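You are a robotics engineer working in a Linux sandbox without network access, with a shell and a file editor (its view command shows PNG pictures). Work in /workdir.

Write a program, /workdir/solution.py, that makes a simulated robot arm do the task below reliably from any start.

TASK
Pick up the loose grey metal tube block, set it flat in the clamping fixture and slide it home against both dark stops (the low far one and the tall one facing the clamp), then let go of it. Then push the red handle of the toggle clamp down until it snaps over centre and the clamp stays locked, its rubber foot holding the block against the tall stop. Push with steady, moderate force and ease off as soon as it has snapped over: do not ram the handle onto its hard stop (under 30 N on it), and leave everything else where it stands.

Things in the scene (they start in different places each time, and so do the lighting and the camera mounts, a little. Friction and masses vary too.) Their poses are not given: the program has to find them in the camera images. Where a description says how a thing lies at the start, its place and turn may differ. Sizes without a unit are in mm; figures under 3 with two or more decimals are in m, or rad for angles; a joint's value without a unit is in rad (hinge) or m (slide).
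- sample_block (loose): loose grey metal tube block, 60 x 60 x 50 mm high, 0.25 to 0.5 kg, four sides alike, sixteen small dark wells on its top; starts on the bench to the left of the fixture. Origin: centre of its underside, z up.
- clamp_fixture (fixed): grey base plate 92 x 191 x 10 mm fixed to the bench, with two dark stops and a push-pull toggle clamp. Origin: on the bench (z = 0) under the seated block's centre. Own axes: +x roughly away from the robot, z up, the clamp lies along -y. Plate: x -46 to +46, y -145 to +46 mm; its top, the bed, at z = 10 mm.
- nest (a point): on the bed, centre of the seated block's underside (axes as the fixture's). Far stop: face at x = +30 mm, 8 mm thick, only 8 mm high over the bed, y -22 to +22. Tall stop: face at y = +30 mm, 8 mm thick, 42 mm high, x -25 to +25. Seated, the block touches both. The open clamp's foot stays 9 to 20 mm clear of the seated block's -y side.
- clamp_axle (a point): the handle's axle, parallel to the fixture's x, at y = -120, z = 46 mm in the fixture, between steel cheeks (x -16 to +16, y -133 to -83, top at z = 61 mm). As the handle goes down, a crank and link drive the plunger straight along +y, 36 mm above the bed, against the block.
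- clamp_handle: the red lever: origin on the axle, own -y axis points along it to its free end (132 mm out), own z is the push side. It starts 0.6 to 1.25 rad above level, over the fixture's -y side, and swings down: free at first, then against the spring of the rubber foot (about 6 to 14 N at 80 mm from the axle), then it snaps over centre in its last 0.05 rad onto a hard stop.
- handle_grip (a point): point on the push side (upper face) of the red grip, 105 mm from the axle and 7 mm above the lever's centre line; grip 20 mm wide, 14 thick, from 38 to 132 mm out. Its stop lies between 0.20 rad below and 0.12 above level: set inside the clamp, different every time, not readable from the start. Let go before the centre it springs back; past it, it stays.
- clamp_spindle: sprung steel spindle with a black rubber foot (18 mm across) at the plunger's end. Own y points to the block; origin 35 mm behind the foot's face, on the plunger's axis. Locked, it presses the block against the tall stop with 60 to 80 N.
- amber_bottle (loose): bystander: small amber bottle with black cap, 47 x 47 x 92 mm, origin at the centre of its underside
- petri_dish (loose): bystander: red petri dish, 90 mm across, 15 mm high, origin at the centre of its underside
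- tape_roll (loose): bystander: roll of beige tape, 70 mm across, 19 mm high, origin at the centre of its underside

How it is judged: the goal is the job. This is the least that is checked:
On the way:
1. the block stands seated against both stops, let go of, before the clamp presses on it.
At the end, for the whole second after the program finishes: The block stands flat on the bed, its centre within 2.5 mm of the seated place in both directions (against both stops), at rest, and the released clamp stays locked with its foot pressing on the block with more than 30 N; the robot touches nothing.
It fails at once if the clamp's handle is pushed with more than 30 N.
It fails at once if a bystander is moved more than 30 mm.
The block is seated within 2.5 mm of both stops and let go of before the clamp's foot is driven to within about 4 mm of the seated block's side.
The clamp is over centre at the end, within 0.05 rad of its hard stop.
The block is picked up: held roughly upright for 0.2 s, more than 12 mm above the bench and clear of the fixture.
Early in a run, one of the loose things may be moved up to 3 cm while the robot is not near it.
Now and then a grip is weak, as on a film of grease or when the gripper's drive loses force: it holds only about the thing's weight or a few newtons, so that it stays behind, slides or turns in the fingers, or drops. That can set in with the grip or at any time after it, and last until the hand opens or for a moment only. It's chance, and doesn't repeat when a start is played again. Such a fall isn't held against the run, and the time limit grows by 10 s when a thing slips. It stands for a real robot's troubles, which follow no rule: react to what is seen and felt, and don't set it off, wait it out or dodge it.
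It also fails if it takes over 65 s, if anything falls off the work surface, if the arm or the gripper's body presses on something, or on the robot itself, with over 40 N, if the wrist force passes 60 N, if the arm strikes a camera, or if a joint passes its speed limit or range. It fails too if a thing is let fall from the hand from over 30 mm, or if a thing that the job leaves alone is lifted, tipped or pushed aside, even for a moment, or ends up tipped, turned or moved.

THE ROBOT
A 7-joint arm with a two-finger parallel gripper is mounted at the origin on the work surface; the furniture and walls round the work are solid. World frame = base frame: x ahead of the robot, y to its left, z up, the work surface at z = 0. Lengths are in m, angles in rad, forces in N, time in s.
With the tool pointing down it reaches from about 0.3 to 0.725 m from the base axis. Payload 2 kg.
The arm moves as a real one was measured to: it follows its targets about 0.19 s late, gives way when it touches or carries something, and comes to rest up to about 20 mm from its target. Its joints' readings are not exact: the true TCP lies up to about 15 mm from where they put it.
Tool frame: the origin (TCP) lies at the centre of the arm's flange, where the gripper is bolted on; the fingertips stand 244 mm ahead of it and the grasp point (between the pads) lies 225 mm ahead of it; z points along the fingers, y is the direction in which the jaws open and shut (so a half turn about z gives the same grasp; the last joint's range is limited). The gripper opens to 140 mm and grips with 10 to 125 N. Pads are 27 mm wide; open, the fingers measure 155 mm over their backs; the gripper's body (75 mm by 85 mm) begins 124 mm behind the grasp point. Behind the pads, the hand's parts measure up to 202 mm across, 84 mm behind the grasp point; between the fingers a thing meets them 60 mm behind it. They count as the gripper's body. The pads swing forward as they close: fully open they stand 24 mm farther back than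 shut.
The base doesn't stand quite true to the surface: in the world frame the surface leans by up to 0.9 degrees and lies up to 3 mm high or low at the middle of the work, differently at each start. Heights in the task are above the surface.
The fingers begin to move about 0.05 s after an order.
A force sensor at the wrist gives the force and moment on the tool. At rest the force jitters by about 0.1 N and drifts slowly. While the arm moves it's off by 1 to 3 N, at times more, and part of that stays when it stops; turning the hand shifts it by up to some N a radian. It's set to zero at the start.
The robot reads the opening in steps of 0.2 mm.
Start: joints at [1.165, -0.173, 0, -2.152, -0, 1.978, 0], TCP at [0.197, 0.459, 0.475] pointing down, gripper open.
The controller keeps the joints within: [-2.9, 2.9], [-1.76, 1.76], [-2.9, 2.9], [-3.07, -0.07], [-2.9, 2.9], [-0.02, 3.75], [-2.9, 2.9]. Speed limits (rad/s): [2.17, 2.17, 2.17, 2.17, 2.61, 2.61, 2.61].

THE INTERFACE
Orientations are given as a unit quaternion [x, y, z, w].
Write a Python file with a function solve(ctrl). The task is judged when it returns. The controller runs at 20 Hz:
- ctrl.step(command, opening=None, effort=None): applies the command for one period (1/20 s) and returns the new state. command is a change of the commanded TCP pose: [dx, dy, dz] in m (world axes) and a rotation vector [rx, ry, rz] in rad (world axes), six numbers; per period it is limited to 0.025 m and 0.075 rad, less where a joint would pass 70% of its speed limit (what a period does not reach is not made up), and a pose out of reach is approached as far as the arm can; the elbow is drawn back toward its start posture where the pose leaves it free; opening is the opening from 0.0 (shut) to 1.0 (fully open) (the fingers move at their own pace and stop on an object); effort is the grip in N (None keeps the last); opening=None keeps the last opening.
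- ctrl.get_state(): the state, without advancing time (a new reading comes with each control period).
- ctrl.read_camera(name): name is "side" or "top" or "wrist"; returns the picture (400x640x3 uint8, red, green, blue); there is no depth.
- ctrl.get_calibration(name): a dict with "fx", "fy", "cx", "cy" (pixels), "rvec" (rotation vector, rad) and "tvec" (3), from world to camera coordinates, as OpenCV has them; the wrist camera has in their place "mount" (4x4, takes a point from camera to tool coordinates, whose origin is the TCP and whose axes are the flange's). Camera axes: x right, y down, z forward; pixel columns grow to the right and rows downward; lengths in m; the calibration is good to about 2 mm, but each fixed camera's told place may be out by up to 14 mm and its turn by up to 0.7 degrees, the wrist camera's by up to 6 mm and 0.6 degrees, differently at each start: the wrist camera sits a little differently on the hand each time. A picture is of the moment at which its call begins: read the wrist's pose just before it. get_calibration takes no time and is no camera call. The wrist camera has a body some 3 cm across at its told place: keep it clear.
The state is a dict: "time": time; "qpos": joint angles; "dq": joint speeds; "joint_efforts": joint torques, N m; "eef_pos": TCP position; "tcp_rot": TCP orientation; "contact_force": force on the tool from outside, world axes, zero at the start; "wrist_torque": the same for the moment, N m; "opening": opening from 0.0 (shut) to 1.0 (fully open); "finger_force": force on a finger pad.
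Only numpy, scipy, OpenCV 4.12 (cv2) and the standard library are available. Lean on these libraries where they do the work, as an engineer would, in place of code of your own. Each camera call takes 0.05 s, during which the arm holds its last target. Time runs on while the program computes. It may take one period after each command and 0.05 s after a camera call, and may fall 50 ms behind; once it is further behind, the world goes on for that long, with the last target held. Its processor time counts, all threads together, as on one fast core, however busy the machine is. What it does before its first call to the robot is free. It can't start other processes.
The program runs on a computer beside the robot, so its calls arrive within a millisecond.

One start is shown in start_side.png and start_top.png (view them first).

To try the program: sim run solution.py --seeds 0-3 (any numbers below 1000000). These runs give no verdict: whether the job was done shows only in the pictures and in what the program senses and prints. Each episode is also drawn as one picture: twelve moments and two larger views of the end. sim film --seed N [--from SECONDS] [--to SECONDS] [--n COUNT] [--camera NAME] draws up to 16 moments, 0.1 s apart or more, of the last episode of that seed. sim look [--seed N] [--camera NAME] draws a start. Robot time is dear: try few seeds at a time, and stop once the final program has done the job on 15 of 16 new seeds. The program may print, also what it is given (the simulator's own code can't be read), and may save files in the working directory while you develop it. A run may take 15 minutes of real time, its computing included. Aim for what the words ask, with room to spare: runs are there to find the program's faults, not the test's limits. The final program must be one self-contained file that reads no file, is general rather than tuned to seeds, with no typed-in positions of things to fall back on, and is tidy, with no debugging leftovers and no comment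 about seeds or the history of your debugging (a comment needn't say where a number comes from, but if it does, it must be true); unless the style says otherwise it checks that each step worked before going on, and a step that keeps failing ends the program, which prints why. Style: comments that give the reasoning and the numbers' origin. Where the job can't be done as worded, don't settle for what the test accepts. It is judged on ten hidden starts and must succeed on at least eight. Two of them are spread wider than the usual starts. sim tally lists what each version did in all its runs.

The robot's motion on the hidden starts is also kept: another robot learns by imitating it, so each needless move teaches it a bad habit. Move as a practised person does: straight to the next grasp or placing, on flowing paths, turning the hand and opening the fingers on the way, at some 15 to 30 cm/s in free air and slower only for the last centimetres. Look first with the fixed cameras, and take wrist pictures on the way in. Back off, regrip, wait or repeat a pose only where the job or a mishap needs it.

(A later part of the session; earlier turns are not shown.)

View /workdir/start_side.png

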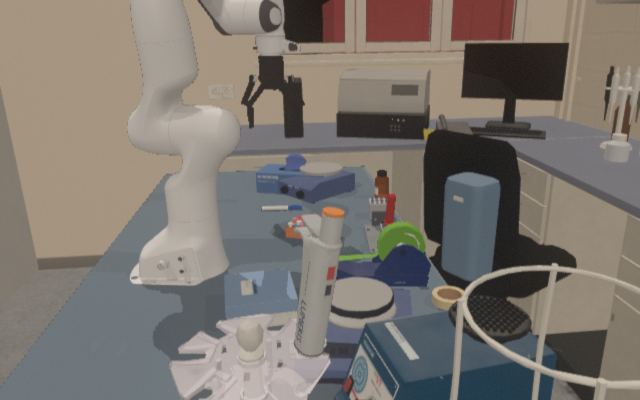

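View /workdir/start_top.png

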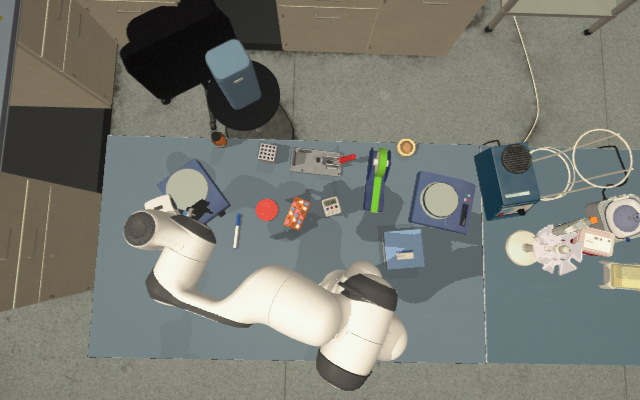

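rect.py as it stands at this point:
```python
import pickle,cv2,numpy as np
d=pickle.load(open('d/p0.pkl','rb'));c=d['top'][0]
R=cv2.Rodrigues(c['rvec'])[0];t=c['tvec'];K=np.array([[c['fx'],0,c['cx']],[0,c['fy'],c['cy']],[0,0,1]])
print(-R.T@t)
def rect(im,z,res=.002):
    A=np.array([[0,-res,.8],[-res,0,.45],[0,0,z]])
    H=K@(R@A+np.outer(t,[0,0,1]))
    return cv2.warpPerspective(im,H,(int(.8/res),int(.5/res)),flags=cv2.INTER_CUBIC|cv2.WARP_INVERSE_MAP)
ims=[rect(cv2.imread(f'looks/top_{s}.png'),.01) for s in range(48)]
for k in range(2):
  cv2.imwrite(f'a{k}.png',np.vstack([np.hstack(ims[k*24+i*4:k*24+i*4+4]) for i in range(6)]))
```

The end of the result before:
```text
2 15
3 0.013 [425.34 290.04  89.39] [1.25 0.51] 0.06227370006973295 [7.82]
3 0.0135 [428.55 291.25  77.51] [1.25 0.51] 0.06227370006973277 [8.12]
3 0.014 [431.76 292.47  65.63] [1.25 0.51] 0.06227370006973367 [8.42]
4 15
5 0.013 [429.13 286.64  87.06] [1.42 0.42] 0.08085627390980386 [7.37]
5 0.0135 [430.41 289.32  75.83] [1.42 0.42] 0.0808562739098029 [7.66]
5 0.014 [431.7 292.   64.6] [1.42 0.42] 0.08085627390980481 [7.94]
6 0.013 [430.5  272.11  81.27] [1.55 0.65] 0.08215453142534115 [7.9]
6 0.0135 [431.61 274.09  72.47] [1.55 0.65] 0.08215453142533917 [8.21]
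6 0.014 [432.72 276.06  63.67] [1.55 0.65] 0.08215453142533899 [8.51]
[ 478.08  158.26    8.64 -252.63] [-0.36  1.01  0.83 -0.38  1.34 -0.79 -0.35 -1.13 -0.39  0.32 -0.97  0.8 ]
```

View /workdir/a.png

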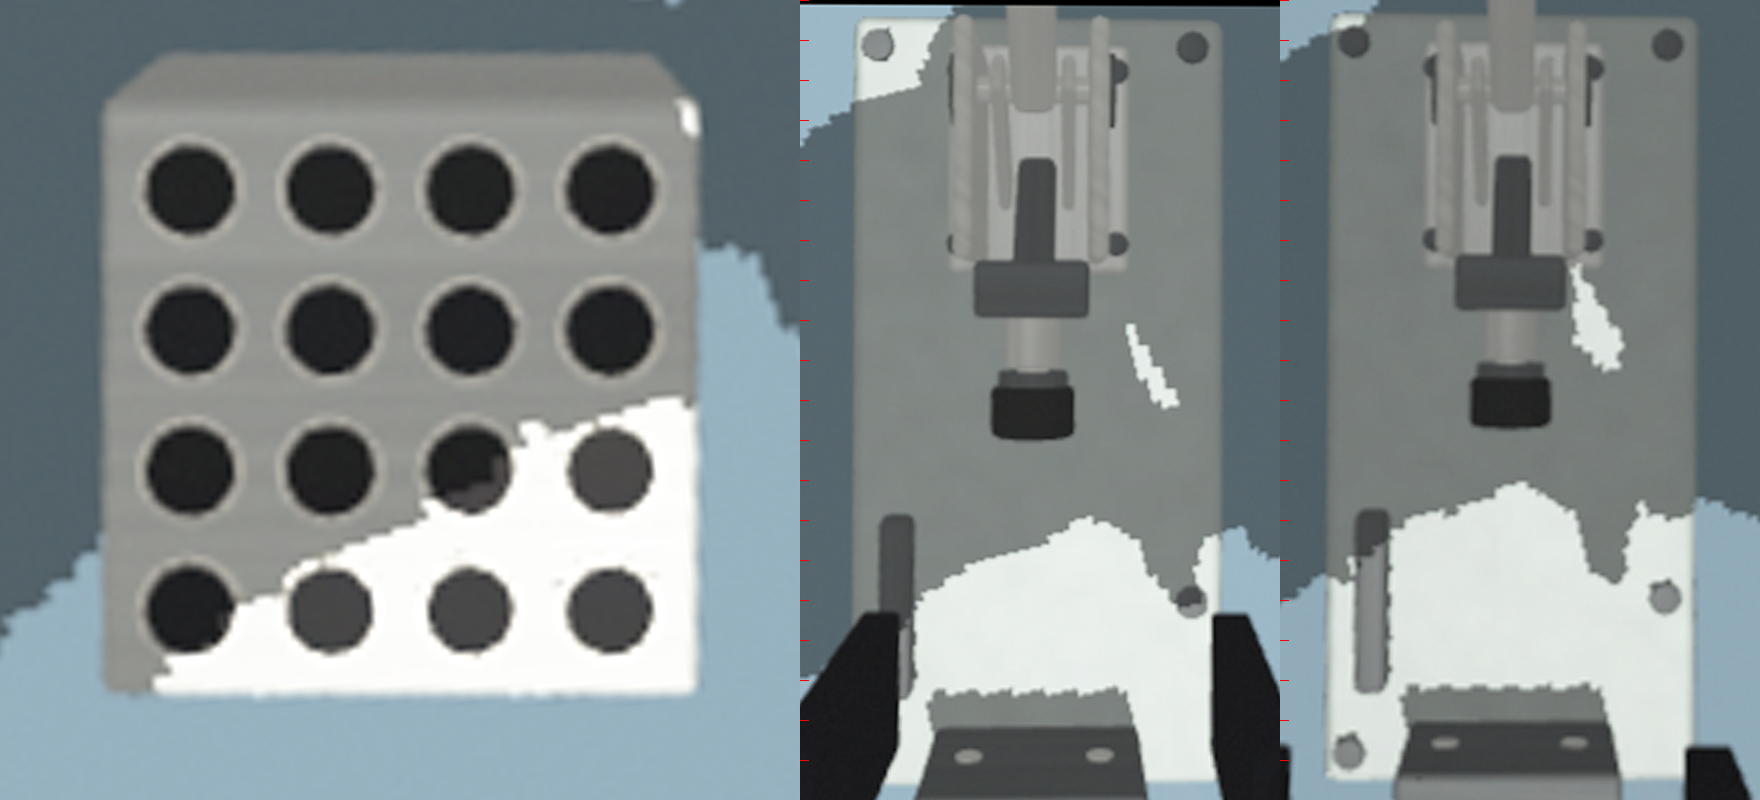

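```bash
cd /workdir; cat > part_vision.py <<'E'
"""Seat a tube block in a fixture and lock the toggle clamp on it.

The top camera finds block, fixture and handle to a few centimetres.  Wrist
pictures, taken while moving, refine that.  The block in the hand and the
fixture are measured by the same camera, so the errors of its mount and of the
joint readings cancel between the two.  The last millimetres go by force.

Units are m, rad, N and s.  Poses are 4x4 matrices.
"""
from collections import deque

import cv2
import numpy as np
from scipy.interpolate import BSpline
from scipy.spatial.transform import Rotation

cv2.setNumThreads(1)  # all threads' time is charged, so more of them gain nothing

# ---- Sizes given in the task (fixture frame: origin on the bench under the nest)
BLOCK = ((-0.030, 0.030), (-0.030, 0.030), (0.0, 0.050))
BLOCK_HEIGHT = 0.050
BED = 0.010
PLATE = ((-0.046, 0.046), (-0.145, 0.046), (0.0, BED))
FAR_STOP = ((0.030, 0.038), (-0.022, 0.022), (BED, BED + 0.008))
TALL_STOP = ((-0.025, 0.025), (0.030, 0.038), (BED, BED + 0.042))
CHEEKS = ((-0.016, 0.016), (-0.133, -0.083), (BED, 0.061))
AXLE = np.array([0.0, -0.120, 0.046])
GRIP = ((-0.010, 0.010), (-0.132, -0.038), (-0.007, 0.007))  # in the handle's frame
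GRASP_POINT = 0.225  # ahead of the flange
MAX_OPENING = 0.140

# ---- Sizes measured in wrist pictures, against the block's and the plate's given size
WELL_PITCH = 0.014
WELL_DIAMETER = 0.0085
SCREWS = ((0.039, -0.138), (-0.039, -0.138), (-0.039, 0.0), (0.039, 0.039))
SCREW_RADIUS, SCREW_TOP = 0.004, 0.012
GUIDE = ((-0.012, 0.012), (-0.084, -0.072), (0.045, 0.057))  # top of the plunger's dark guide

WELLS = np.array([[(i - 1.5) * WELL_PITCH, (j - 1.5) * WELL_PITCH, BLOCK_HEIGHT]
                  for i in range(4) for j in range(4)])


class Failure(Exception):
    """A step cannot be done; the message says why."""


# =========================================================================== geometry

def pose(position=(0, 0, 0), rotvec=(0, 0, 0)):
    T = np.eye(4)
    T[:3, :3] = Rotation.from_rotvec(rotvec).as_matrix()
    T[:3, 3] = position
    return T


def yawed(angle, position=(0, 0, 0)):
    return pose(position, (0, 0, angle))


def inv(T):
    return np.linalg.inv(T)


def apply(T, points):
    return np.asarray(points) @ T[:3, :3].T + T[:3, 3]


def rotvec_of(T):
    return Rotation.from_matrix(T[:3, :3]).as_rotvec()


def yaw_of(T):
    return np.arctan2(T[1, 0], T[0, 0])


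def tilt_of(T):
    return np.arccos(min(1.0, abs(T[2, 2])))


def wrap(angle, period=2 * np.pi):
    return (angle + period / 2) % period - period / 2


def limited(vector, length):
    return vector * min(1.0, length / max(np.linalg.norm(vector), 1e-12))


def corners(box, margin=0.0):
    (x0, x1), (y0, y1), (z0, z1) = box
    return np.array([[x, y, z] for x in (x0 - margin, x1 + margin)
                     for y in (y0 - margin, y1 + margin) for z in (z0, z1)])


def handle_pose(angle):
    """The handle in the fixture's frame, raised by `angle` above level."""
    return pose(AXLE, (-angle, 0, 0))


# =========================================================================== vision

class View:
    """A picture and the camera that took it (`camera` takes camera to world)."""

    def __init__(self, image, calibration, camera):
        c = calibration
        self.image, self.camera, self.from_world = image, camera, inv(camera)
        self.K = np.array([[c["fx"], 0, c["cx"]], [0, c["fy"], c["cy"]], [0, 0, 1]])
        self.hidden = np.zeros(image.shape[:2], np.uint8)

    def project(self, T, points):
        p = apply(self.from_world @ T, points) @ self.K.T
        return p[..., :2] / np.maximum(p[..., 2:], 0.01)

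    def on_plane(self, pixels, z):
        """Where the rays through `pixels` meet the level plane at height z."""
        pixels = np.atleast_2d(pixels)
        rays = np.c_[pixels, np.ones(len(pixels))] @ (self.camera[:3, :3] @ inv(self.K)).T
        eye = self.camera[:3, 3]
        return eye + rays * (z - eye[2]) / rays[:, 2:]

    def pixel_size(self, point):
        return apply(self.from_world, point)[2] / self.K[0, 0]

    def silhouette(self, T, points, canvas=None):
        canvas = np.zeros_like(self.hidden) if canvas is None else canvas
        hull = cv2.convexHull(np.round(self.project(T, points) * 16).astype(np.int32))
        return cv2.fillConvexPoly(canvas, hull, 1, shift=4)

    def hide(self, T, points):
        """Mark a convex thing that stands in front of the fixture."""
        self.silhouette(T, points, self.hidden)

    def shows(self, pixels, border=6):
        h, w = self.hidden.shape
        u, v = np.round(pixels).astype(int).T
        inside = (u >= border) & (u < w - border) & (v >= border) & (v < h - border)
        return inside & (self.hidden[np.clip(v, 0, h - 1), np.clip(u, 0, w - 1)] == 0)

    def red(self):
        """The handle's red: its green and blue stay under 0.35 of its red in any light,
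        those of the petri dish and of the orange things do not."""
        r, g, b = cv2.split(self.image)
        return ((r > 50) & (np.maximum(g, b) < 0.35 * r)).astype(np.uint8)


def sample(image, pixels):
    return cv2.remap(image, pixels.astype(np.float32), None, cv2.INTER_LINEAR,
                     borderMode=cv2.BORDER_REPLICATE)


class Plan:
    """The ground within the arm's reach, redrawn from the top camera as a square grid."""
    CELL, ORIGIN, SIZE = 0.002, np.array([0.20, -0.70]), (280, 700)

    def __init__(self, view, z):
        to_world = np.array([[self.CELL, 0, self.ORIGIN[0]], [0, self.CELL, self.ORIGIN[1]],
                             [0, 0, z], [0, 0, 1]])
        self.image = cv2.warpPerspective(view.image, view.K @ view.from_world[:3] @ to_world,
                                         self.SIZE, flags=cv2.INTER_CUBIC | cv2.WARP_INVERSE_MAP)

    def cells(self, xy):
        return (xy - self.ORIGIN) / self.CELL

    def place(self, cell):
        return self.ORIGIN + np.array(cell) * self.CELL


def find_block_from_top(view):
    """Correlate the sixteen wells with the plan, at every turn.  None if they aren't there."""
    plan = Plan(view, BLOCK_HEIGHT)
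    grey = np.log(cv2.cvtColor(plan.image, cv2.COLOR_RGB2GRAY).astype(np.float32) + 20)
    axis = np.arange(-14, 15) * plan.CELL
    grid = np.stack(np.meshgrid(axis, axis), -1)

    def fine(image):  # without shadows and the block's outline, which vary
        return image - cv2.GaussianBlur(image, (0, 0), 2.5)

    grey, best = fine(grey), (0.0, None, None)
    for yaw in np.radians(np.arange(-45, 45, 5)):
        wells = apply(yawed(yaw), WELLS)[:, :2]
        distance = np.linalg.norm(grid[:, :, None] - wells, axis=-1).min(-1)
        template = fine(-np.exp(-(distance / (WELL_DIAMETER / 2)) ** 2).astype(np.float32))
        _, score, _, cell = cv2.minMaxLoc(cv2.matchTemplate(grey, template, cv2.TM_CCOEFF_NORMED))
        if score > best[0]:
            best = (score, yaw, plan.place(np.add(cell, len(axis) // 2)))
    score, yaw, xy = best
    find_block_from_top.score = score #DEV
    return yawed(yaw, (*xy, 0.0)) if score > 0.5 else None


def find_block(view, guess, reach):
    """Full pose of the block from its wells, within `reach` of `guess`, or None."""
    top = apply(guess, (0, 0, BLOCK_HEIGHT))
    pixel = view.pixel_size(top)
    centre = view.project(np.eye(4), top)
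    radius = (0.045 + reach) / pixel
    h, w = view.hidden.shape
    u0, v0 = np.clip(centre - radius, 0, (w, h)).astype(int)
    u1, v1 = np.clip(centre + radius, 0, (w, h)).astype(int)
    if min(u1 - u0, v1 - v0) < 4 * WELL_PITCH / pixel:
        return None
    grey = cv2.cvtColor(view.image[v0:v1, u0:u1], cv2.COLOR_RGB2GRAY)
    size = WELL_DIAMETER / pixel
    # Closing paints the wells over with the metal round them, lit or shaded alike.
    metal = cv2.morphologyEx(grey, cv2.MORPH_CLOSE, np.ones((int(0.7 * size) * 2 + 1,) * 2))
    for darkness in (0.5, 0.35, 0.7):
        dark = (grey < darkness * metal).astype(np.uint8)
        _, _, stats, centres = cv2.connectedComponentsWithStats(dark, connectivity=4)
        width, height, area = stats[:, 2], stats[:, 3], stats[:, 4]
        round_ = ((area > 0.35 * size ** 2) & (area < 1.4 * size ** 2) & (area > 0.6 * width * height)
                  & (np.maximum(width, height) < 1.5 * np.minimum(width, height)))
        block = pose_from_wells(view, centres[round_] + (u0, v0), top[2])
        if block is not None and np.linalg.norm(block[:3, 3] - guess[:3, 3]) < reach + 0.02:
            # The four sides are alike: keep the turn nearest to the guess.
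            turn = yaw_of(inv(guess) @ block)
            return block @ yawed(wrap(turn, np.pi / 2) - turn)
    return None


def pose_from_wells(view, spots, z):
    """Pick a 4 x 4 lattice out of dark spots and solve for its pose."""
    if len(spots) < 11:
        return None
    xy = view.on_plane(spots, z)[:, :2] @ (1, 1j)
    links = xy[None] - xy[:, None]
    adjacent = abs(abs(links) / WELL_PITCH - 1) < 0.23
    if adjacent.sum() < 20:
        return None
    step = np.median(abs(links[adjacent])) * np.exp(1j * np.angle(np.sum(links[adjacent] ** 4)) / 4)
    lattice = (xy - xy[adjacent.sum(1).argmax()]) / step
    lattice = np.c_[lattice.real, lattice.imag]
    index = np.round(lattice)
    on_lattice = abs(lattice - index).max(1) < 0.35
    windows = [(on_lattice & np.all((index >= (i, j)) & (index < (i + 4, j + 4)), 1), (i, j))
               for i in range(-3, 1) for j in range(-3, 1)]
    keep, first = max(windows, key=lambda window: window[0].sum())
    index, spots = (index[keep] - first).astype(int), spots[keep]
    # All four rows and columns must show, or the pose could be a whole pitch out.
    while len(index) >= 11 and len(set(index[:, 0])) == len(set(index[:, 1])) == 4:
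        wells = WELLS[index @ (4, 1)]
        _, rvec, tvec = cv2.solvePnP(wells, spots, view.K, None, flags=cv2.SOLVEPNP_SQPNP)
        rvec, tvec = cv2.solvePnPRefineLM(wells, spots, view.K, None, rvec, tvec)
        block = view.camera @ pose(tvec.ravel(), rvec.ravel())
        error = np.linalg.norm(view.project(block, wells) - spots, axis=1)
        if error.max() < 0.5:  # pixels; a shadow's edge across a well shifts its centre more
            return block if block[2, 2] > 0.7 else None
        keep = error < error.max()
        index, spots = index[keep], spots[keep]
    return None


def fixture_edges(view, fixture):
    """Points on the fixture's visible edges: in its own frame, in the picture, and the
    picture's direction from dark to light across each."""
    points, along, sign, owner = [], [], [], []

    def outline(ring, to_light, part, spacing=0.005):
        ring = np.array(ring)
        turn = cv2.contourArea(view.project(fixture, ring).astype(np.float32), True)
        for a, b in zip(ring, np.roll(ring, -1, 0)):
            length = np.linalg.norm(b - a)
            n = max(1, int(length / spacing))
            points.extend(a + np.outer((np.arange(n) + 0.5) / n, b - a))
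            along.extend([(b - a) / length] * n)
            sign.extend([to_light * np.sign(turn)] * n)
            owner.extend([part] * n)

    # The plate's top is lighter than its sides and the bench; stops, guide and screws are darker.
    outline(corners(PLATE, -0.0003)[[1, 3, 7, 5]], -1, "plate")
    for x, y in SCREWS:
        r = SCREW_RADIUS / np.cos(np.pi / 8)
        outline([(x + r * np.cos(a), y + r * np.sin(a), SCREW_TOP)
                 for a in np.arange(8) * np.pi / 4], 1, "plate")
    for part, box in (("far", FAR_STOP), ("tall", TALL_STOP), ("guide", GUIDE)):
        c = corners(box)
        hull = cv2.convexHull(view.project(fixture, c).astype(np.float32), returnPoints=False)
        outline(c[hull.ravel()], 1, part, 0.004)

    points, owner = np.array(points), np.array(owner)
    pixels = view.project(fixture, points)
    tangent = view.project(fixture, points + 0.001 * np.array(along)) - pixels
    normals = np.c_[tangent[:, 1], -tangent[:, 0]] * np.array(sign)[:, None]
    normals /= np.linalg.norm(normals, axis=1, keepdims=True) + 1e-9
    visible = view.shows(pixels)
    u, v = np.clip(np.round(pixels), 0, np.array(view.hidden.shape[::-1]) - 1).astype(int).T
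    for part, box in (("tall", TALL_STOP), ("guide", CHEEKS)):
        visible &= (owner == part) | (view.silhouette(fixture, corners(box, 0.001))[v, u] == 0)
    return points[visible], pixels[visible], normals[visible]


def search_fixture(view, guesses, reach):
    """Shift each guess over the bench, up to `reach`, and keep the one whose edges agree best
    with the picture's.  Returns the agreement (1 at most) and the pose."""
    step = 0.003
    # The red channel parts the grey plate best from the blue bench; the logarithm evens out shade.
    blur = max(0.6, 0.7 * step / view.pixel_size(guesses[0][:3, 3]))
    light = cv2.GaussianBlur(np.log(view.image[..., 0].astype(np.float32) + 20), (0, 0), blur)
    gx, gy = (cv2.Sobel(light, cv2.CV_32F, *d, ksize=1) * blur for d in ((1, 0), (0, 1)))
    weight = (1 - view.hidden) / (cv2.magnitude(gx, gy) + 0.08)  # faint edges count like strong ones
    gradient = cv2.merge([gx * weight, gy * weight])
    axis = np.arange(-reach, reach + step / 2, step, dtype=np.float32)
    shifts = np.stack(np.meshgrid(axis, axis), -1).reshape(-1, 2)
    best = (0.0, None)
    for guess in guesses:
        points, pixels, normals = fixture_edges(view, guess)
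        if len(points) < 70:
            continue
        slope = np.stack([view.project(pose(d) @ guess, points) - view.project(pose(-d) @ guess, points)
                          for d in 0.01 * np.eye(3)[:2]], 1) / 0.02
        shifted = pixels.astype(np.float32)[:, None] + shifts @ slope.astype(np.float32)
        found = cv2.remap(gradient, shifted, None, cv2.INTER_NEAREST)
        score = (found @ normals.astype(np.float32)[:, :, None]).mean(0).ravel()
        if score.max() > best[0]:
            best = (score.max(), pose((*shifts[score.argmax()], 0)) @ guess)
    return best


def fit_fixture(view, prior, covariance):
    """Pull the model's edges onto the picture's: a robust Kalman update of all six degrees of
    freedom (shift, then turn, in the fixture's frame).  Returns pose and covariance, or None."""
    light = cv2.GaussianBlur(view.image[..., 0].astype(np.float32), (0, 0), 0.7)
    points, _, normals = fixture_edges(view, prior)
    if len(points) < 40:
        return None
    base = view.project(prior, points)
    J = np.stack([np.sum((view.project(prior @ pose(d[:3], d[3:]), points) - base) * normals, 1)
                  for d in 1e-5 * np.eye(6)], 1) / 1e-5
    change, rows = np.zeros(6), np.arange(len(points))
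    for span in (8, 4, 3):  # pixels searched to either side of each edge
        pixels = view.project(prior @ pose(change[:3], change[3:]), points)
        offsets = np.arange(-span - 2, span + 3)
        profile = sample(light, pixels[:, None] + offsets[:, None] * normals[:, None])
        rise = profile[:, 2:] - profile[:, :-2]
        contrast = (rise / (profile[:, 1:-1] + 20))[:, 1:-1]
        peak = (rise[:, 1:-1] >= rise[:, :-2]) & (rise[:, 1:-1] > rise[:, 2:]) & (contrast > 0.05)
        merit = peak * np.minimum(contrast, 0.2) * np.exp(-(offsets[2:-2] / span) ** 2)
        k, found = merit.argmax(1), merit.max(1) > 0
        a, b, c = (rise[rows, k + i] for i in range(3))
        target = J @ change + offsets[2:-2][k] + 0.5 * (a - c) / np.minimum(a - 2 * b + c, -1e-6)
        for _ in range(5):
            error = target - J @ change
            weight = found / (1 + (error / (span / 4)) ** 2) ** 2
            information = inv(covariance) + J.T @ (weight[:, None] * J)
            change = np.linalg.solve(information, J.T @ (weight * target))
    fit_fixture.q = (len(points), np.mean(found & (abs(error) < 1.2))) #DEV
    if np.mean(found & (abs(error) < 1.2)) < 0.5:
        return None
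    return prior @ pose(change[:3], change[3:]), inv(information)


def fit_handle(view, fixture, angles):
    """The angle at which the grip's outline covers the red pixels best, and their overlap."""
    swept = np.vstack([apply(handle_pose(a), corners(GRIP, 0.01)) for a in angles[::4]])
    free = 1 - view.hidden
    red = view.red() & view.silhouette(fixture, swept) & free
    n_red, overlaps = cv2.countNonZero(red), []
    for angle in angles:
        grip = view.silhouette(fixture @ handle_pose(angle), corners(GRIP, -0.001)) & free
        both = cv2.countNonZero(grip & red)
        overlaps.append(both / max(1, n_red + cv2.countNonZero(grip) - both))
    best = int(np.argmax(overlaps))
    return angles[best], overlaps[best]


def find_fixture_from_top(view):
    """Try the fixture's edges next to each red patch of the handle's size.
    Returns the fixture's pose and the handle's angle, or None."""
    middle = apply(handle_pose(0.9), (0, -0.085, 0))  # of the grip, half way up its starting range
    _, _, stats, centres = cv2.connectedComponentsWithStats(view.red())
    best = (0.25, None)
    for stat, centre in zip(stats[1:], centres[1:]):
        place = view.on_plane(centre, middle[2])[0]
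        area = stat[4] * view.pixel_size(place) ** 2
        if 0.0004 < area < 0.004 and 0.2 < np.hypot(*place[:2]) < 0.85:
            guesses = [yawed(yaw, place) @ pose(-middle) for yaw in np.radians(np.arange(-44, 45, 2))]
            best = max(best, search_fixture(view, guesses, 0.036), key=lambda match: match[0])
    find_fixture_from_top.score = best[0] #DEV
    if best[1] is None:
        return None
    angle, overlap = fit_handle(view, best[1], np.arange(0.4, 1.45, 0.025))
    find_fixture_from_top.ov = overlap #DEV
    return (best[1], angle) if overlap > 0.3 else None
E
cat > t1.py <<'E'
from part_vision import *
import pickle,time
np.set_printoptions(precision=1,suppress=True,linewidth=200)
c=pickle.load(open('d/p0.pkl','rb'))['top'][0]
out=[]
for s in range(48):
    v=View(cv2.imread(f'looks/top_{s}.png')[...,::-1].copy(),c,inv(pose(c['tvec'],c['rvec'])))
    t=time.process_time();b=find_block_from_top(v);t1=time.process_time();f=find_fixture_from_top(v);t2=time.process_time()
    print(s,'%.2f %.2f | %.2f %.2f %.2f'%(t1-t,t2-t1,find_block_from_top.score,find_fixture_from_top.score,find_fixture_from_top.ov),b[:2,3]*1e3,'%.0f'%np.degrees(yaw_of(b)),f[0][:2,3]*1e3,'%.0f %.2f'%(np.degrees(yaw_of(f[0])),f[1]))
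    im=cv2.resize(v.image[115:215,200:400],None,fx=2,fy=2)
    for p in np.r_[v.project(b,WELLS),fixture_edges(v,f[0])[1],v.project(f[0]@handle_pose(f[1]),corners(GRIP))]:
        u=np.round((p-(200,115)+.25)*2).astype(int); cv2.circle(im,tuple(u),0,(0,255,0))
    out.append(im)
cv2.imwrite('a.png',np.vstack([np.hstack(out[i*6:i*6+6]) for i in range(8)])[...,::-1])
E
python3 t1.py
```

View /workdir/a.png

```text
0 0.12 0.24 | 0.90 0.50 0.76 [430. 290.] -20 [475.6 153.8] -14 0.88
1 0.10 0.25 | 0.86 0.37 0.63 [374. 358.] -15 [525.1 261. ] 8 1.10
2 0.11 0.23 | 0.89 0.43 0.68 [518. 364.] 20 [508.  147.8] -12 1.03
3 0.08 0.21 | 0.84 0.52 0.66 [452. 418.] -30 [511.2 198.6] 0 1.10
4 0.10 0.23 | 0.85 0.55 0.62 [448. 380.] -30 [503.9 238.2] -10 0.90
5 0.11 0.23 | 0.82 0.44 0.66 [378. 354.] 40 [513.4 241.5] -8 0.95
6 0.10 0.23 | 0.89 0.46 0.48 [470. 444.] -25 [508.1 198.6] -6 1.10
7 0.10 0.24 | 0.84 0.51 0.66 [446. 420.] 40 [513.3 206.7] -8 0.93
8 0.10 0.27 | 0.86 0.45 0.66 [432. 396.] 35 [458.1 205.1] 4 1.10
9 0.11 0.24 | 0.84 0.46 0.59 [450. 418.] -45 [524.2 193.3] 4 1.15
10 0.09 0.25 | 0.82 0.38 0.62 [424. 324.] -35 [527.7 234.4] -10 0.88
11 0.11 0.44 | 0.89 0.50 0.69 [358. 300.] -10 [478.3 331.6] -14 0.93
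12 0.12 0.28 | 0.80 0.48 0.70 [390. 332.] -40 [471.4 182.8] -12 0.88
13 0.11 0.24 | 0.86 0.49 0.65 [440. 326.] -25 [542.3 237.5] -8 0.80
14 0.11 0.24 | 0.87 0.44 0.65 [392. 412.] 10 [504.7 219.5] 6 0.95
15 0.09 0.22 | 0.85 0.47 0.54 [374. 380.] 35 [516.1 234.8] -12 0.85
16 0.10 0.25 | 0.83 0.48 0.62 [522. 260.] -25 [463.1 160.3] -6 1.03
17 0.09 0.24 | 0.88 0.52 0.57 [466. 396.] 10 [538.2 205.7] -4 1.10
18 0.09 0.24 | 0.83 0.46 0.70 [422. 330.] 25 [496.8 179.2] -12 1.15
19 0.10 0.24 | 0.87 0.42 0.65 [424. 418.] -25 [494.3 254. ] -12 0.88
20 0.14 0.22 | 0.83 0.37 0.61 [358. 358.] -15 [509.7 153.5] -2 0.95
21 0.09 0.23 | 0.82 0.40 0.51 [400. 326.] -45 [504.1 237.3] -14 0.88
22 0.09 0.23 | 0.82 0.49 0.69 [406. 318.] 35 [459.9 107.6] 0 1.08
23 0.09 0.51 | 0.86 0.42 0.66 [418. 426.] 25 [527.2 246.7] -14 0.93
24 0.10 0.24 | 0.83 0.47 0.61 [376. 324.] 25 [503.7 197. ] -2 0.78
25 0.10 0.24 | 0.87 0.46 0.53 [496. 282.] 20 [487.6 143.7] -6 1.15
26 0.10 0.23 | 0.89 0.38 0.62 [420. 320.] 0 [439.1 205.6] 2 1.13
27 0.09 0.22 | 0.81 0.51 0.64 [414. 360.] -5 [519.  323.3] -8 0.88
28 0.10 0.24 | 0.85 0.51 0.62 [372. 312.] 35 [520.7 269.4] -12 0.83
29 0.08 0.20 | 0.87 0.45 0.65 [498. 376.] -35 [463.5 166.7] -8 1.18
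30 0.09 0.24 | 0.88 0.40 0.55 [484. 372.] -15 [476.4 205.2] 0 0.95
31 0.09 0.23 | 0.82 0.45 0.58 [420. 340.] 20 [527.4 212.6] -4 0.98
32 0.09 0.23 | 0.89 0.53 0.64 [458. 416.] -20 [455.7 298.5] -6 0.95
33 0.08 0.23 | 0.79 0.44 0.61 [392. 404.] 15 [457.5 139.3] -8 1.05
34 0.09 0.20 | 0.86 0.45 0.57 [402. 330.] 15 [521.7 314.3] 2 0.83
35 0.10 0.26 | 0.79 0.42 0.60 [404. 314.] -30 [421.3 186.7] 8 0.80
36 0.11 0.23 | 0.81 0.41 0.54 [396. 352.] 35 [471.1 162.1] -4 1.15
37 0.10 0.23 | 0.87 0.51 0.65 [396. 364.] 25 [448.4 184. ] 0 1.15
38 0.10 0.21 | 0.85 0.51 0.62 [470. 320.] -15 [452.9 148.6] 0 1.03
39 0.08 0.24 | 0.84 0.53 0.65 [418. 366.] 15 [488.8 239.7] -6 0.90
40 0.09 0.22 | 0.86 0.48 0.62 [372. 264.] 10 [511.4 209.8] -14 0.95
41 0.10 0.25 | 0.91 0.45 0.50 [464. 386.] 0 [505.4 237.2] 4 0.93
42 0.10 0.22 | 0.89 0.49 0.56 [492. 380.] 0 [501.4 220.3] 0 1.10
43 0.10 0.22 | 0.90 0.48 0.64 [426. 340.] -10 [521.4 202. ] 6 0.98
44 0.10 0.49 | 0.91 0.43 0.66 [358. 300.] 25 [436.3 133.8] 8 0.98
45 0.10 0.42 | 0.89 0.42 0.64 [344. 298.] -10 [462.2 149.2] 4 0.98
46 0.10 0.23 | 0.88 0.37 0.63 [414. 398.] 35 [538.2 193.5] 2 0.85
47 0.08 0.18 | 0.90 0.55 0.64 [468. 408.] -5 [523.8 229.5] -10 1.08
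```

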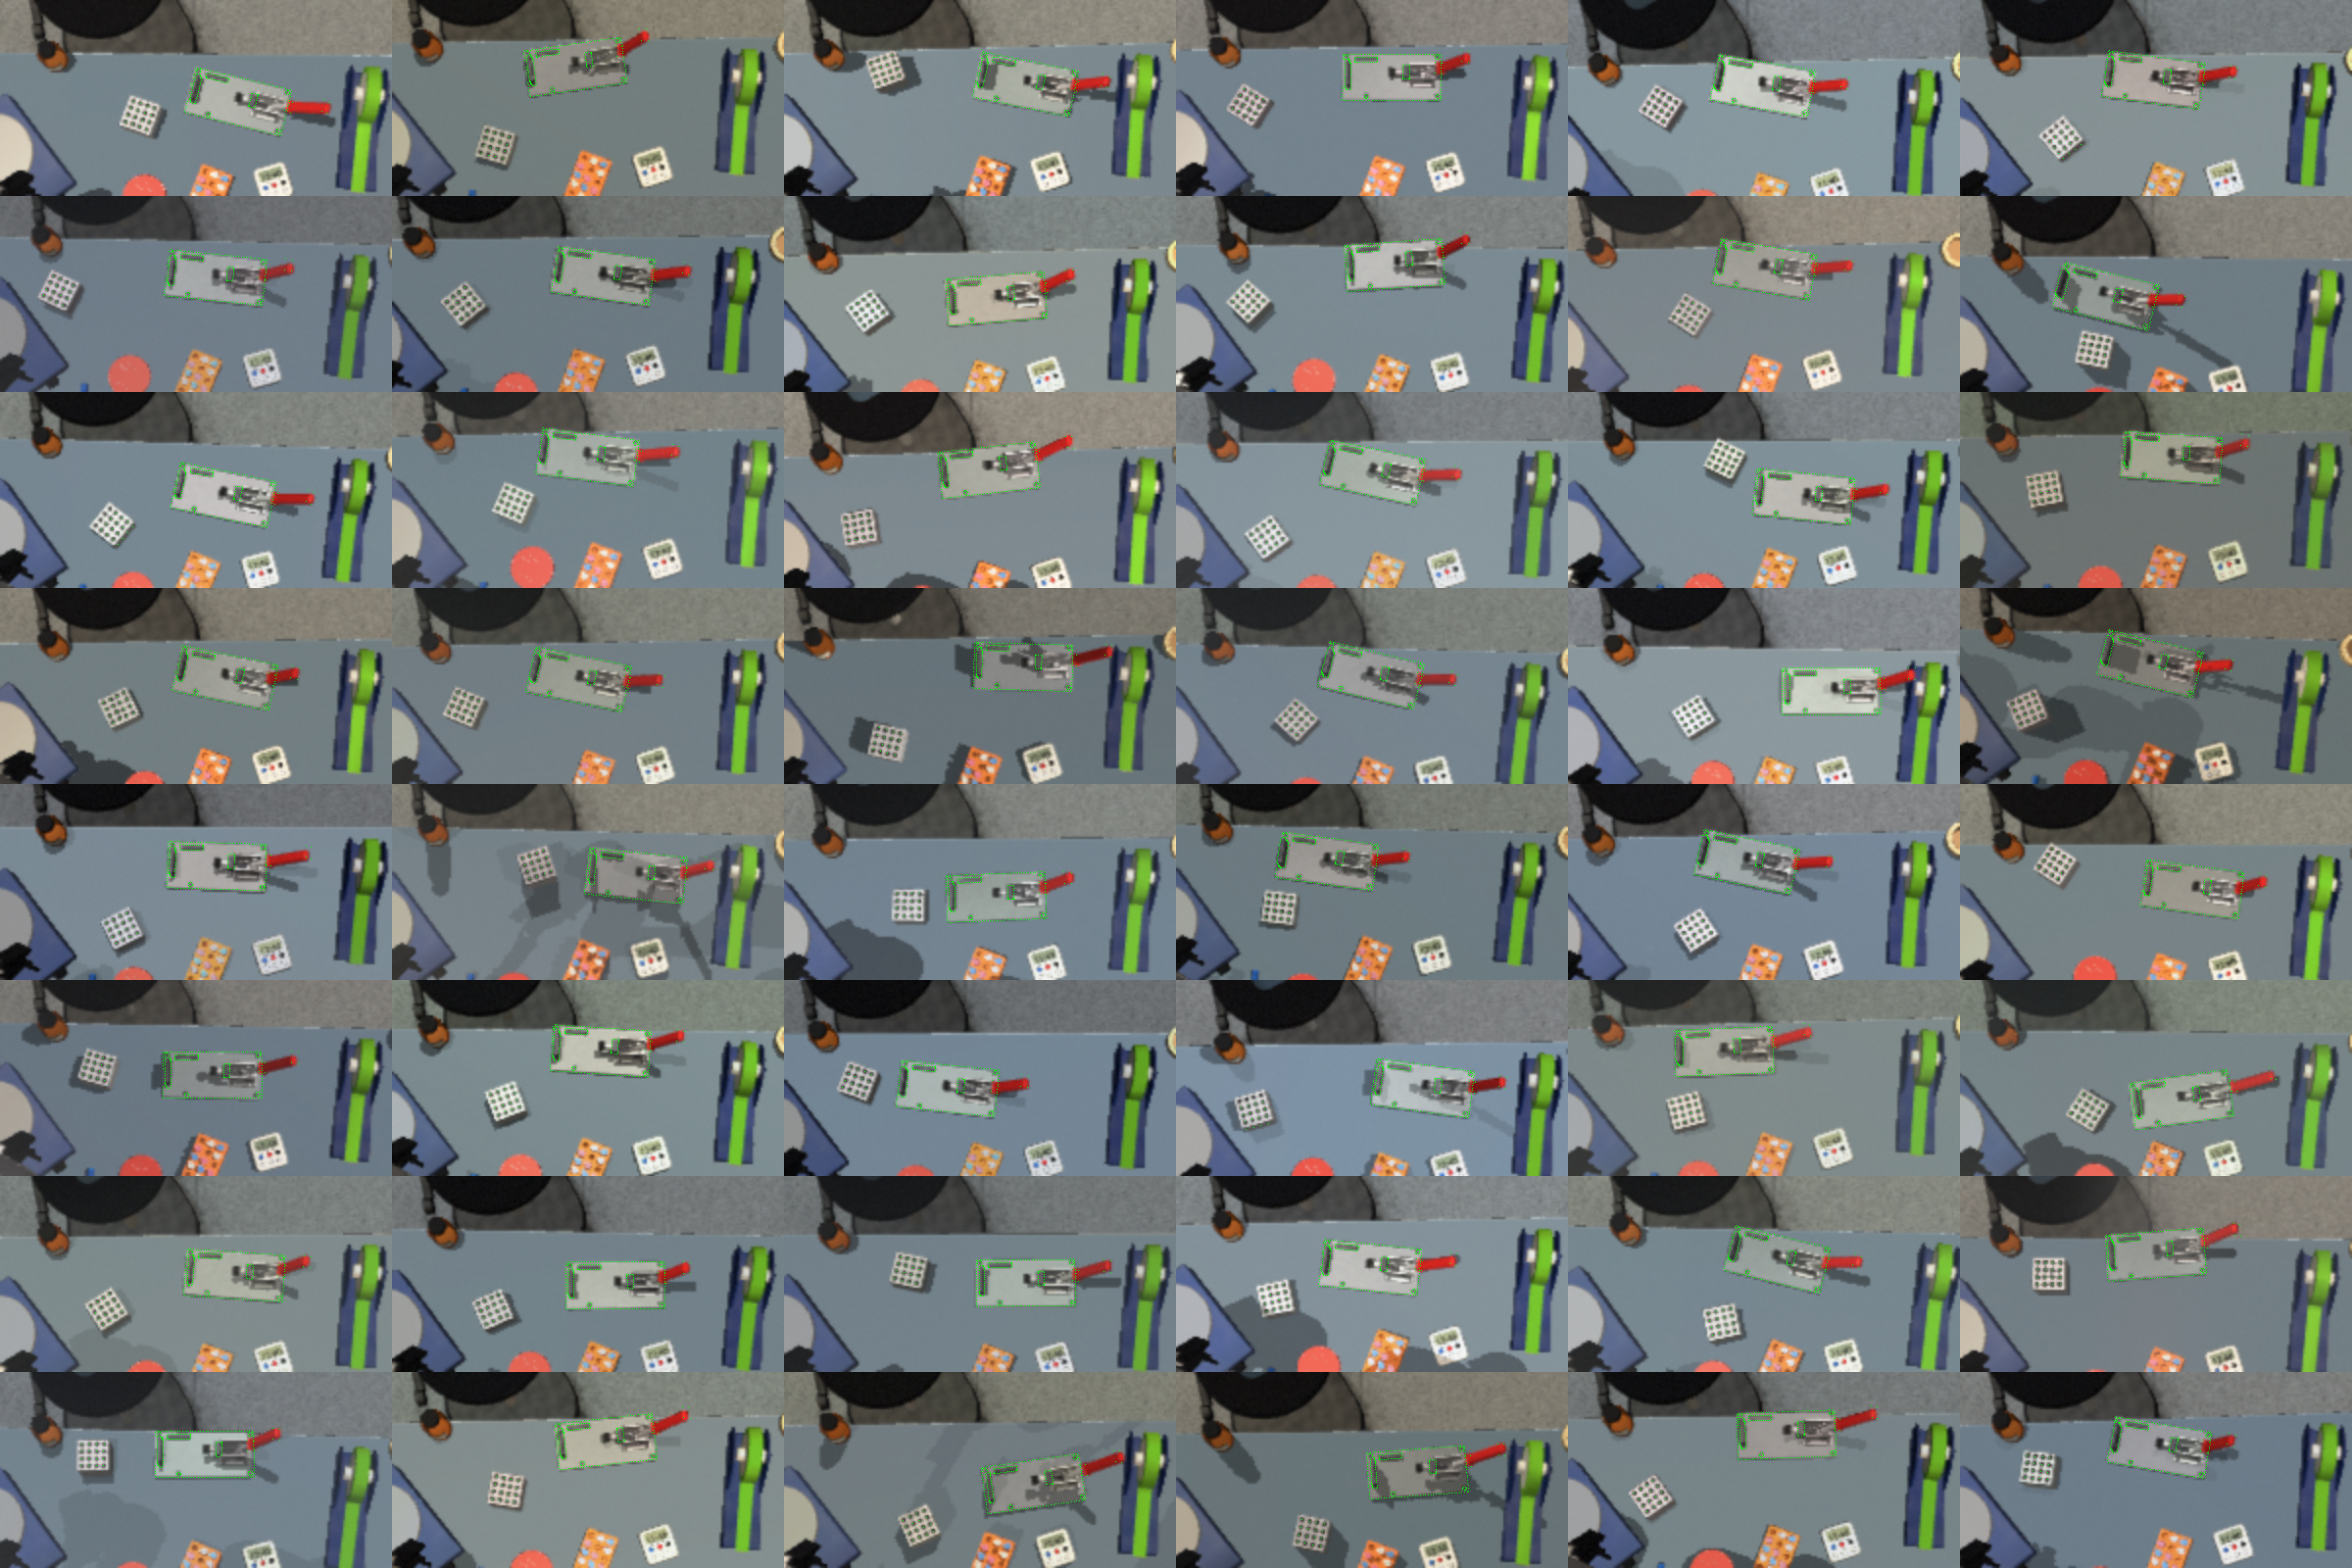

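```bash
cd /workdir; cat > t2.py <<'E'
from part_vision import *
import pickle,time
np.set_printoptions(precision=1,suppress=True,linewidth=200)
log,ims,c=pickle.load(open('d/p1.pkl','rb'))
out=[]
def fmt(T): return '-' if T is None else f'{T[:3,3]*1e3} {np.degrees(T[:2,2])} {np.degrees(yaw_of(T)):.1f}'
for k,(s,im) in enumerate(ims):
    T=pose(s['eef_pos'],Rotation.from_quat(s['tcp_rot']).as_rotvec())
    v=View(im,c,T@c['mount'])
    g=s['opening']*.07
    for sg in (1,-1):
        y=sorted([sg*(g-.002),sg*(g+.012)]);y2=sorted([sg*(g-.002),sg*(g+.06)])
        v.hide(T,np.r_[corners(((-.016,.016),y,(.24,.246))),corners(((-.022,.022),y2,(.1,.175)))])
    t=time.process_time();b=find_block(v,yawed(-.3,(.43,.29,0)),.06);t1=time.process_time()
    sc,f=search_fixture(v,[yawed(np.radians(-14+d),(.49,.14,.012)) for d in (-2,0,2)],.045);t2=time.process_time()
    r=None
    if f is not None:
        r=fit_fixture(v,f,np.diag([.005,.005,.008,.025,.025,.03])**2)
    t3=time.process_time()
    print(k,'%.3f %.3f %.3f'%(t1-t,t2-t1,t3-t2),fmt(b),'|%.2f'%sc,fmt(f),'|',r and (fmt(r[0]),fit_fixture.q,np.sqrt(np.diag(r[1]))*1e3))
    im=im.copy(); im[v.hidden>0,2]=90
    if r:
        if k==11: print(fit_handle(v,r[0],np.arange(.6,1.3,.025)))
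        im=cv2.resize(im,None,fx=2,fy=2)
        for p in fixture_edges(v,r[0])[1]: cv2.circle(im,tuple(np.round((p+.25)*2).astype(int)),1,(0,255,0),-1)
        out.append(im[:700,150:850])
out=(out+out)[:6]
cv2.imwrite('a.png',np.vstack([np.hstack(out[:3]),np.hstack(out[3:6])])[...,::-1])
E
python3 t2.py
```

View /workdir/a.png

```text
0 0.003 0.025 0.000 - |0.00 - | None
1 0.001 0.015 0.000 - |0.00 - | None
2 0.004 0.019 0.000 [433.3 293.9  17.4] [-1.6 -0.8] -20.0 |0.00 - | None
3 0.003 0.033 0.006 [432.8 292.9  15.6] [-1.2 -0.4] -19.9 |0.69 [481. 158.  12.] [0. 0.] -14.0 | ('[479.6 158.2  11.7] [-0.7 -0.3] -15.0', (136, np.float64(0.8235294117647058)), array([0.7, 0.2, 1.4, 6.7, 9.2, 4. ]))
4 0.003 0.033 0.006 [433.  292.5  14.5] [-1.6 -0.3] -19.9 |0.70 [478. 158.  12.] [0. 0.] -16.0 | ('[477.5 158.6  15.4] [ 0.2 -0.3] -15.1', (145, np.float64(0.8137931034482758)), array([ 0.6,  0.2,  1.6,  5.3, 16.9,  3.5]))
5 0.003 0.038 0.006 [432.9 292.4  14.5] [-1.4 -0.5] -19.8 |0.70 [478. 158.  12.] [0. 0.] -16.0 | ('[477.8 158.5  15.1] [ 0.2 -0.3] -15.1', (145, np.float64(0.8206896551724138)), array([ 0.5,  0.2,  1.6,  5.3, 17.2,  3.5]))
6 0.004 0.035 0.006 [434.1 276.6  13.7] [-1.6 -0.6] -19.7 |0.70 [478. 158.  12.] [0. 0.] -14.0 | ('[476.4 159.8  14.6] [-0.1 -0.5] -14.9', (134, np.float64(0.8059701492537313)), array([ 0.5,  0.1,  1.2,  5. , 13.4,  3.3]))
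7 0.002 0.041 0.006 - |0.63 [478. 155.  12.] [0. 0.] -14.0 | ('[480.2 156.5   9.2] [-1.   0.4] -14.8', (224, np.float64(0.8928571428571429)), array([0.1, 0.1, 0.5, 3.8, 6.3, 1.5]))
8 0.002 0.036 0.006 - |0.57 [478. 158.  12.] [0. 0.] -14.0 | ('[479.1 157.7   9.4] [-1.4  0.3] -14.7', (181, np.float64(0.8729281767955801)), array([0.1, 0.1, 0.4, 3.4, 4.6, 1.5]))
9 0.002 0.035 0.006 - |0.57 [478. 158.  12.] [0. 0.] -14.0 | ('[479.1 158.    9.3] [-1.5  0.2] -14.7', (172, np.float64(0.8546511627906976)), array([0.1, 0.1, 0.4, 3.5, 4.3, 1.5]))
10 0.002 0.045 0.006 - |0.57 [481. 155.  12.] [0. 0.] -14.0 | ('[481.4 154.9   8.1] [-0.2  0.5] -15.0', (190, np.float64(0.8631578947368421)), array([0.2, 0.2, 0.9, 4.7, 9.8, 1.7]))
11 0.001 0.021 0.000 - |0.00 - | None
```

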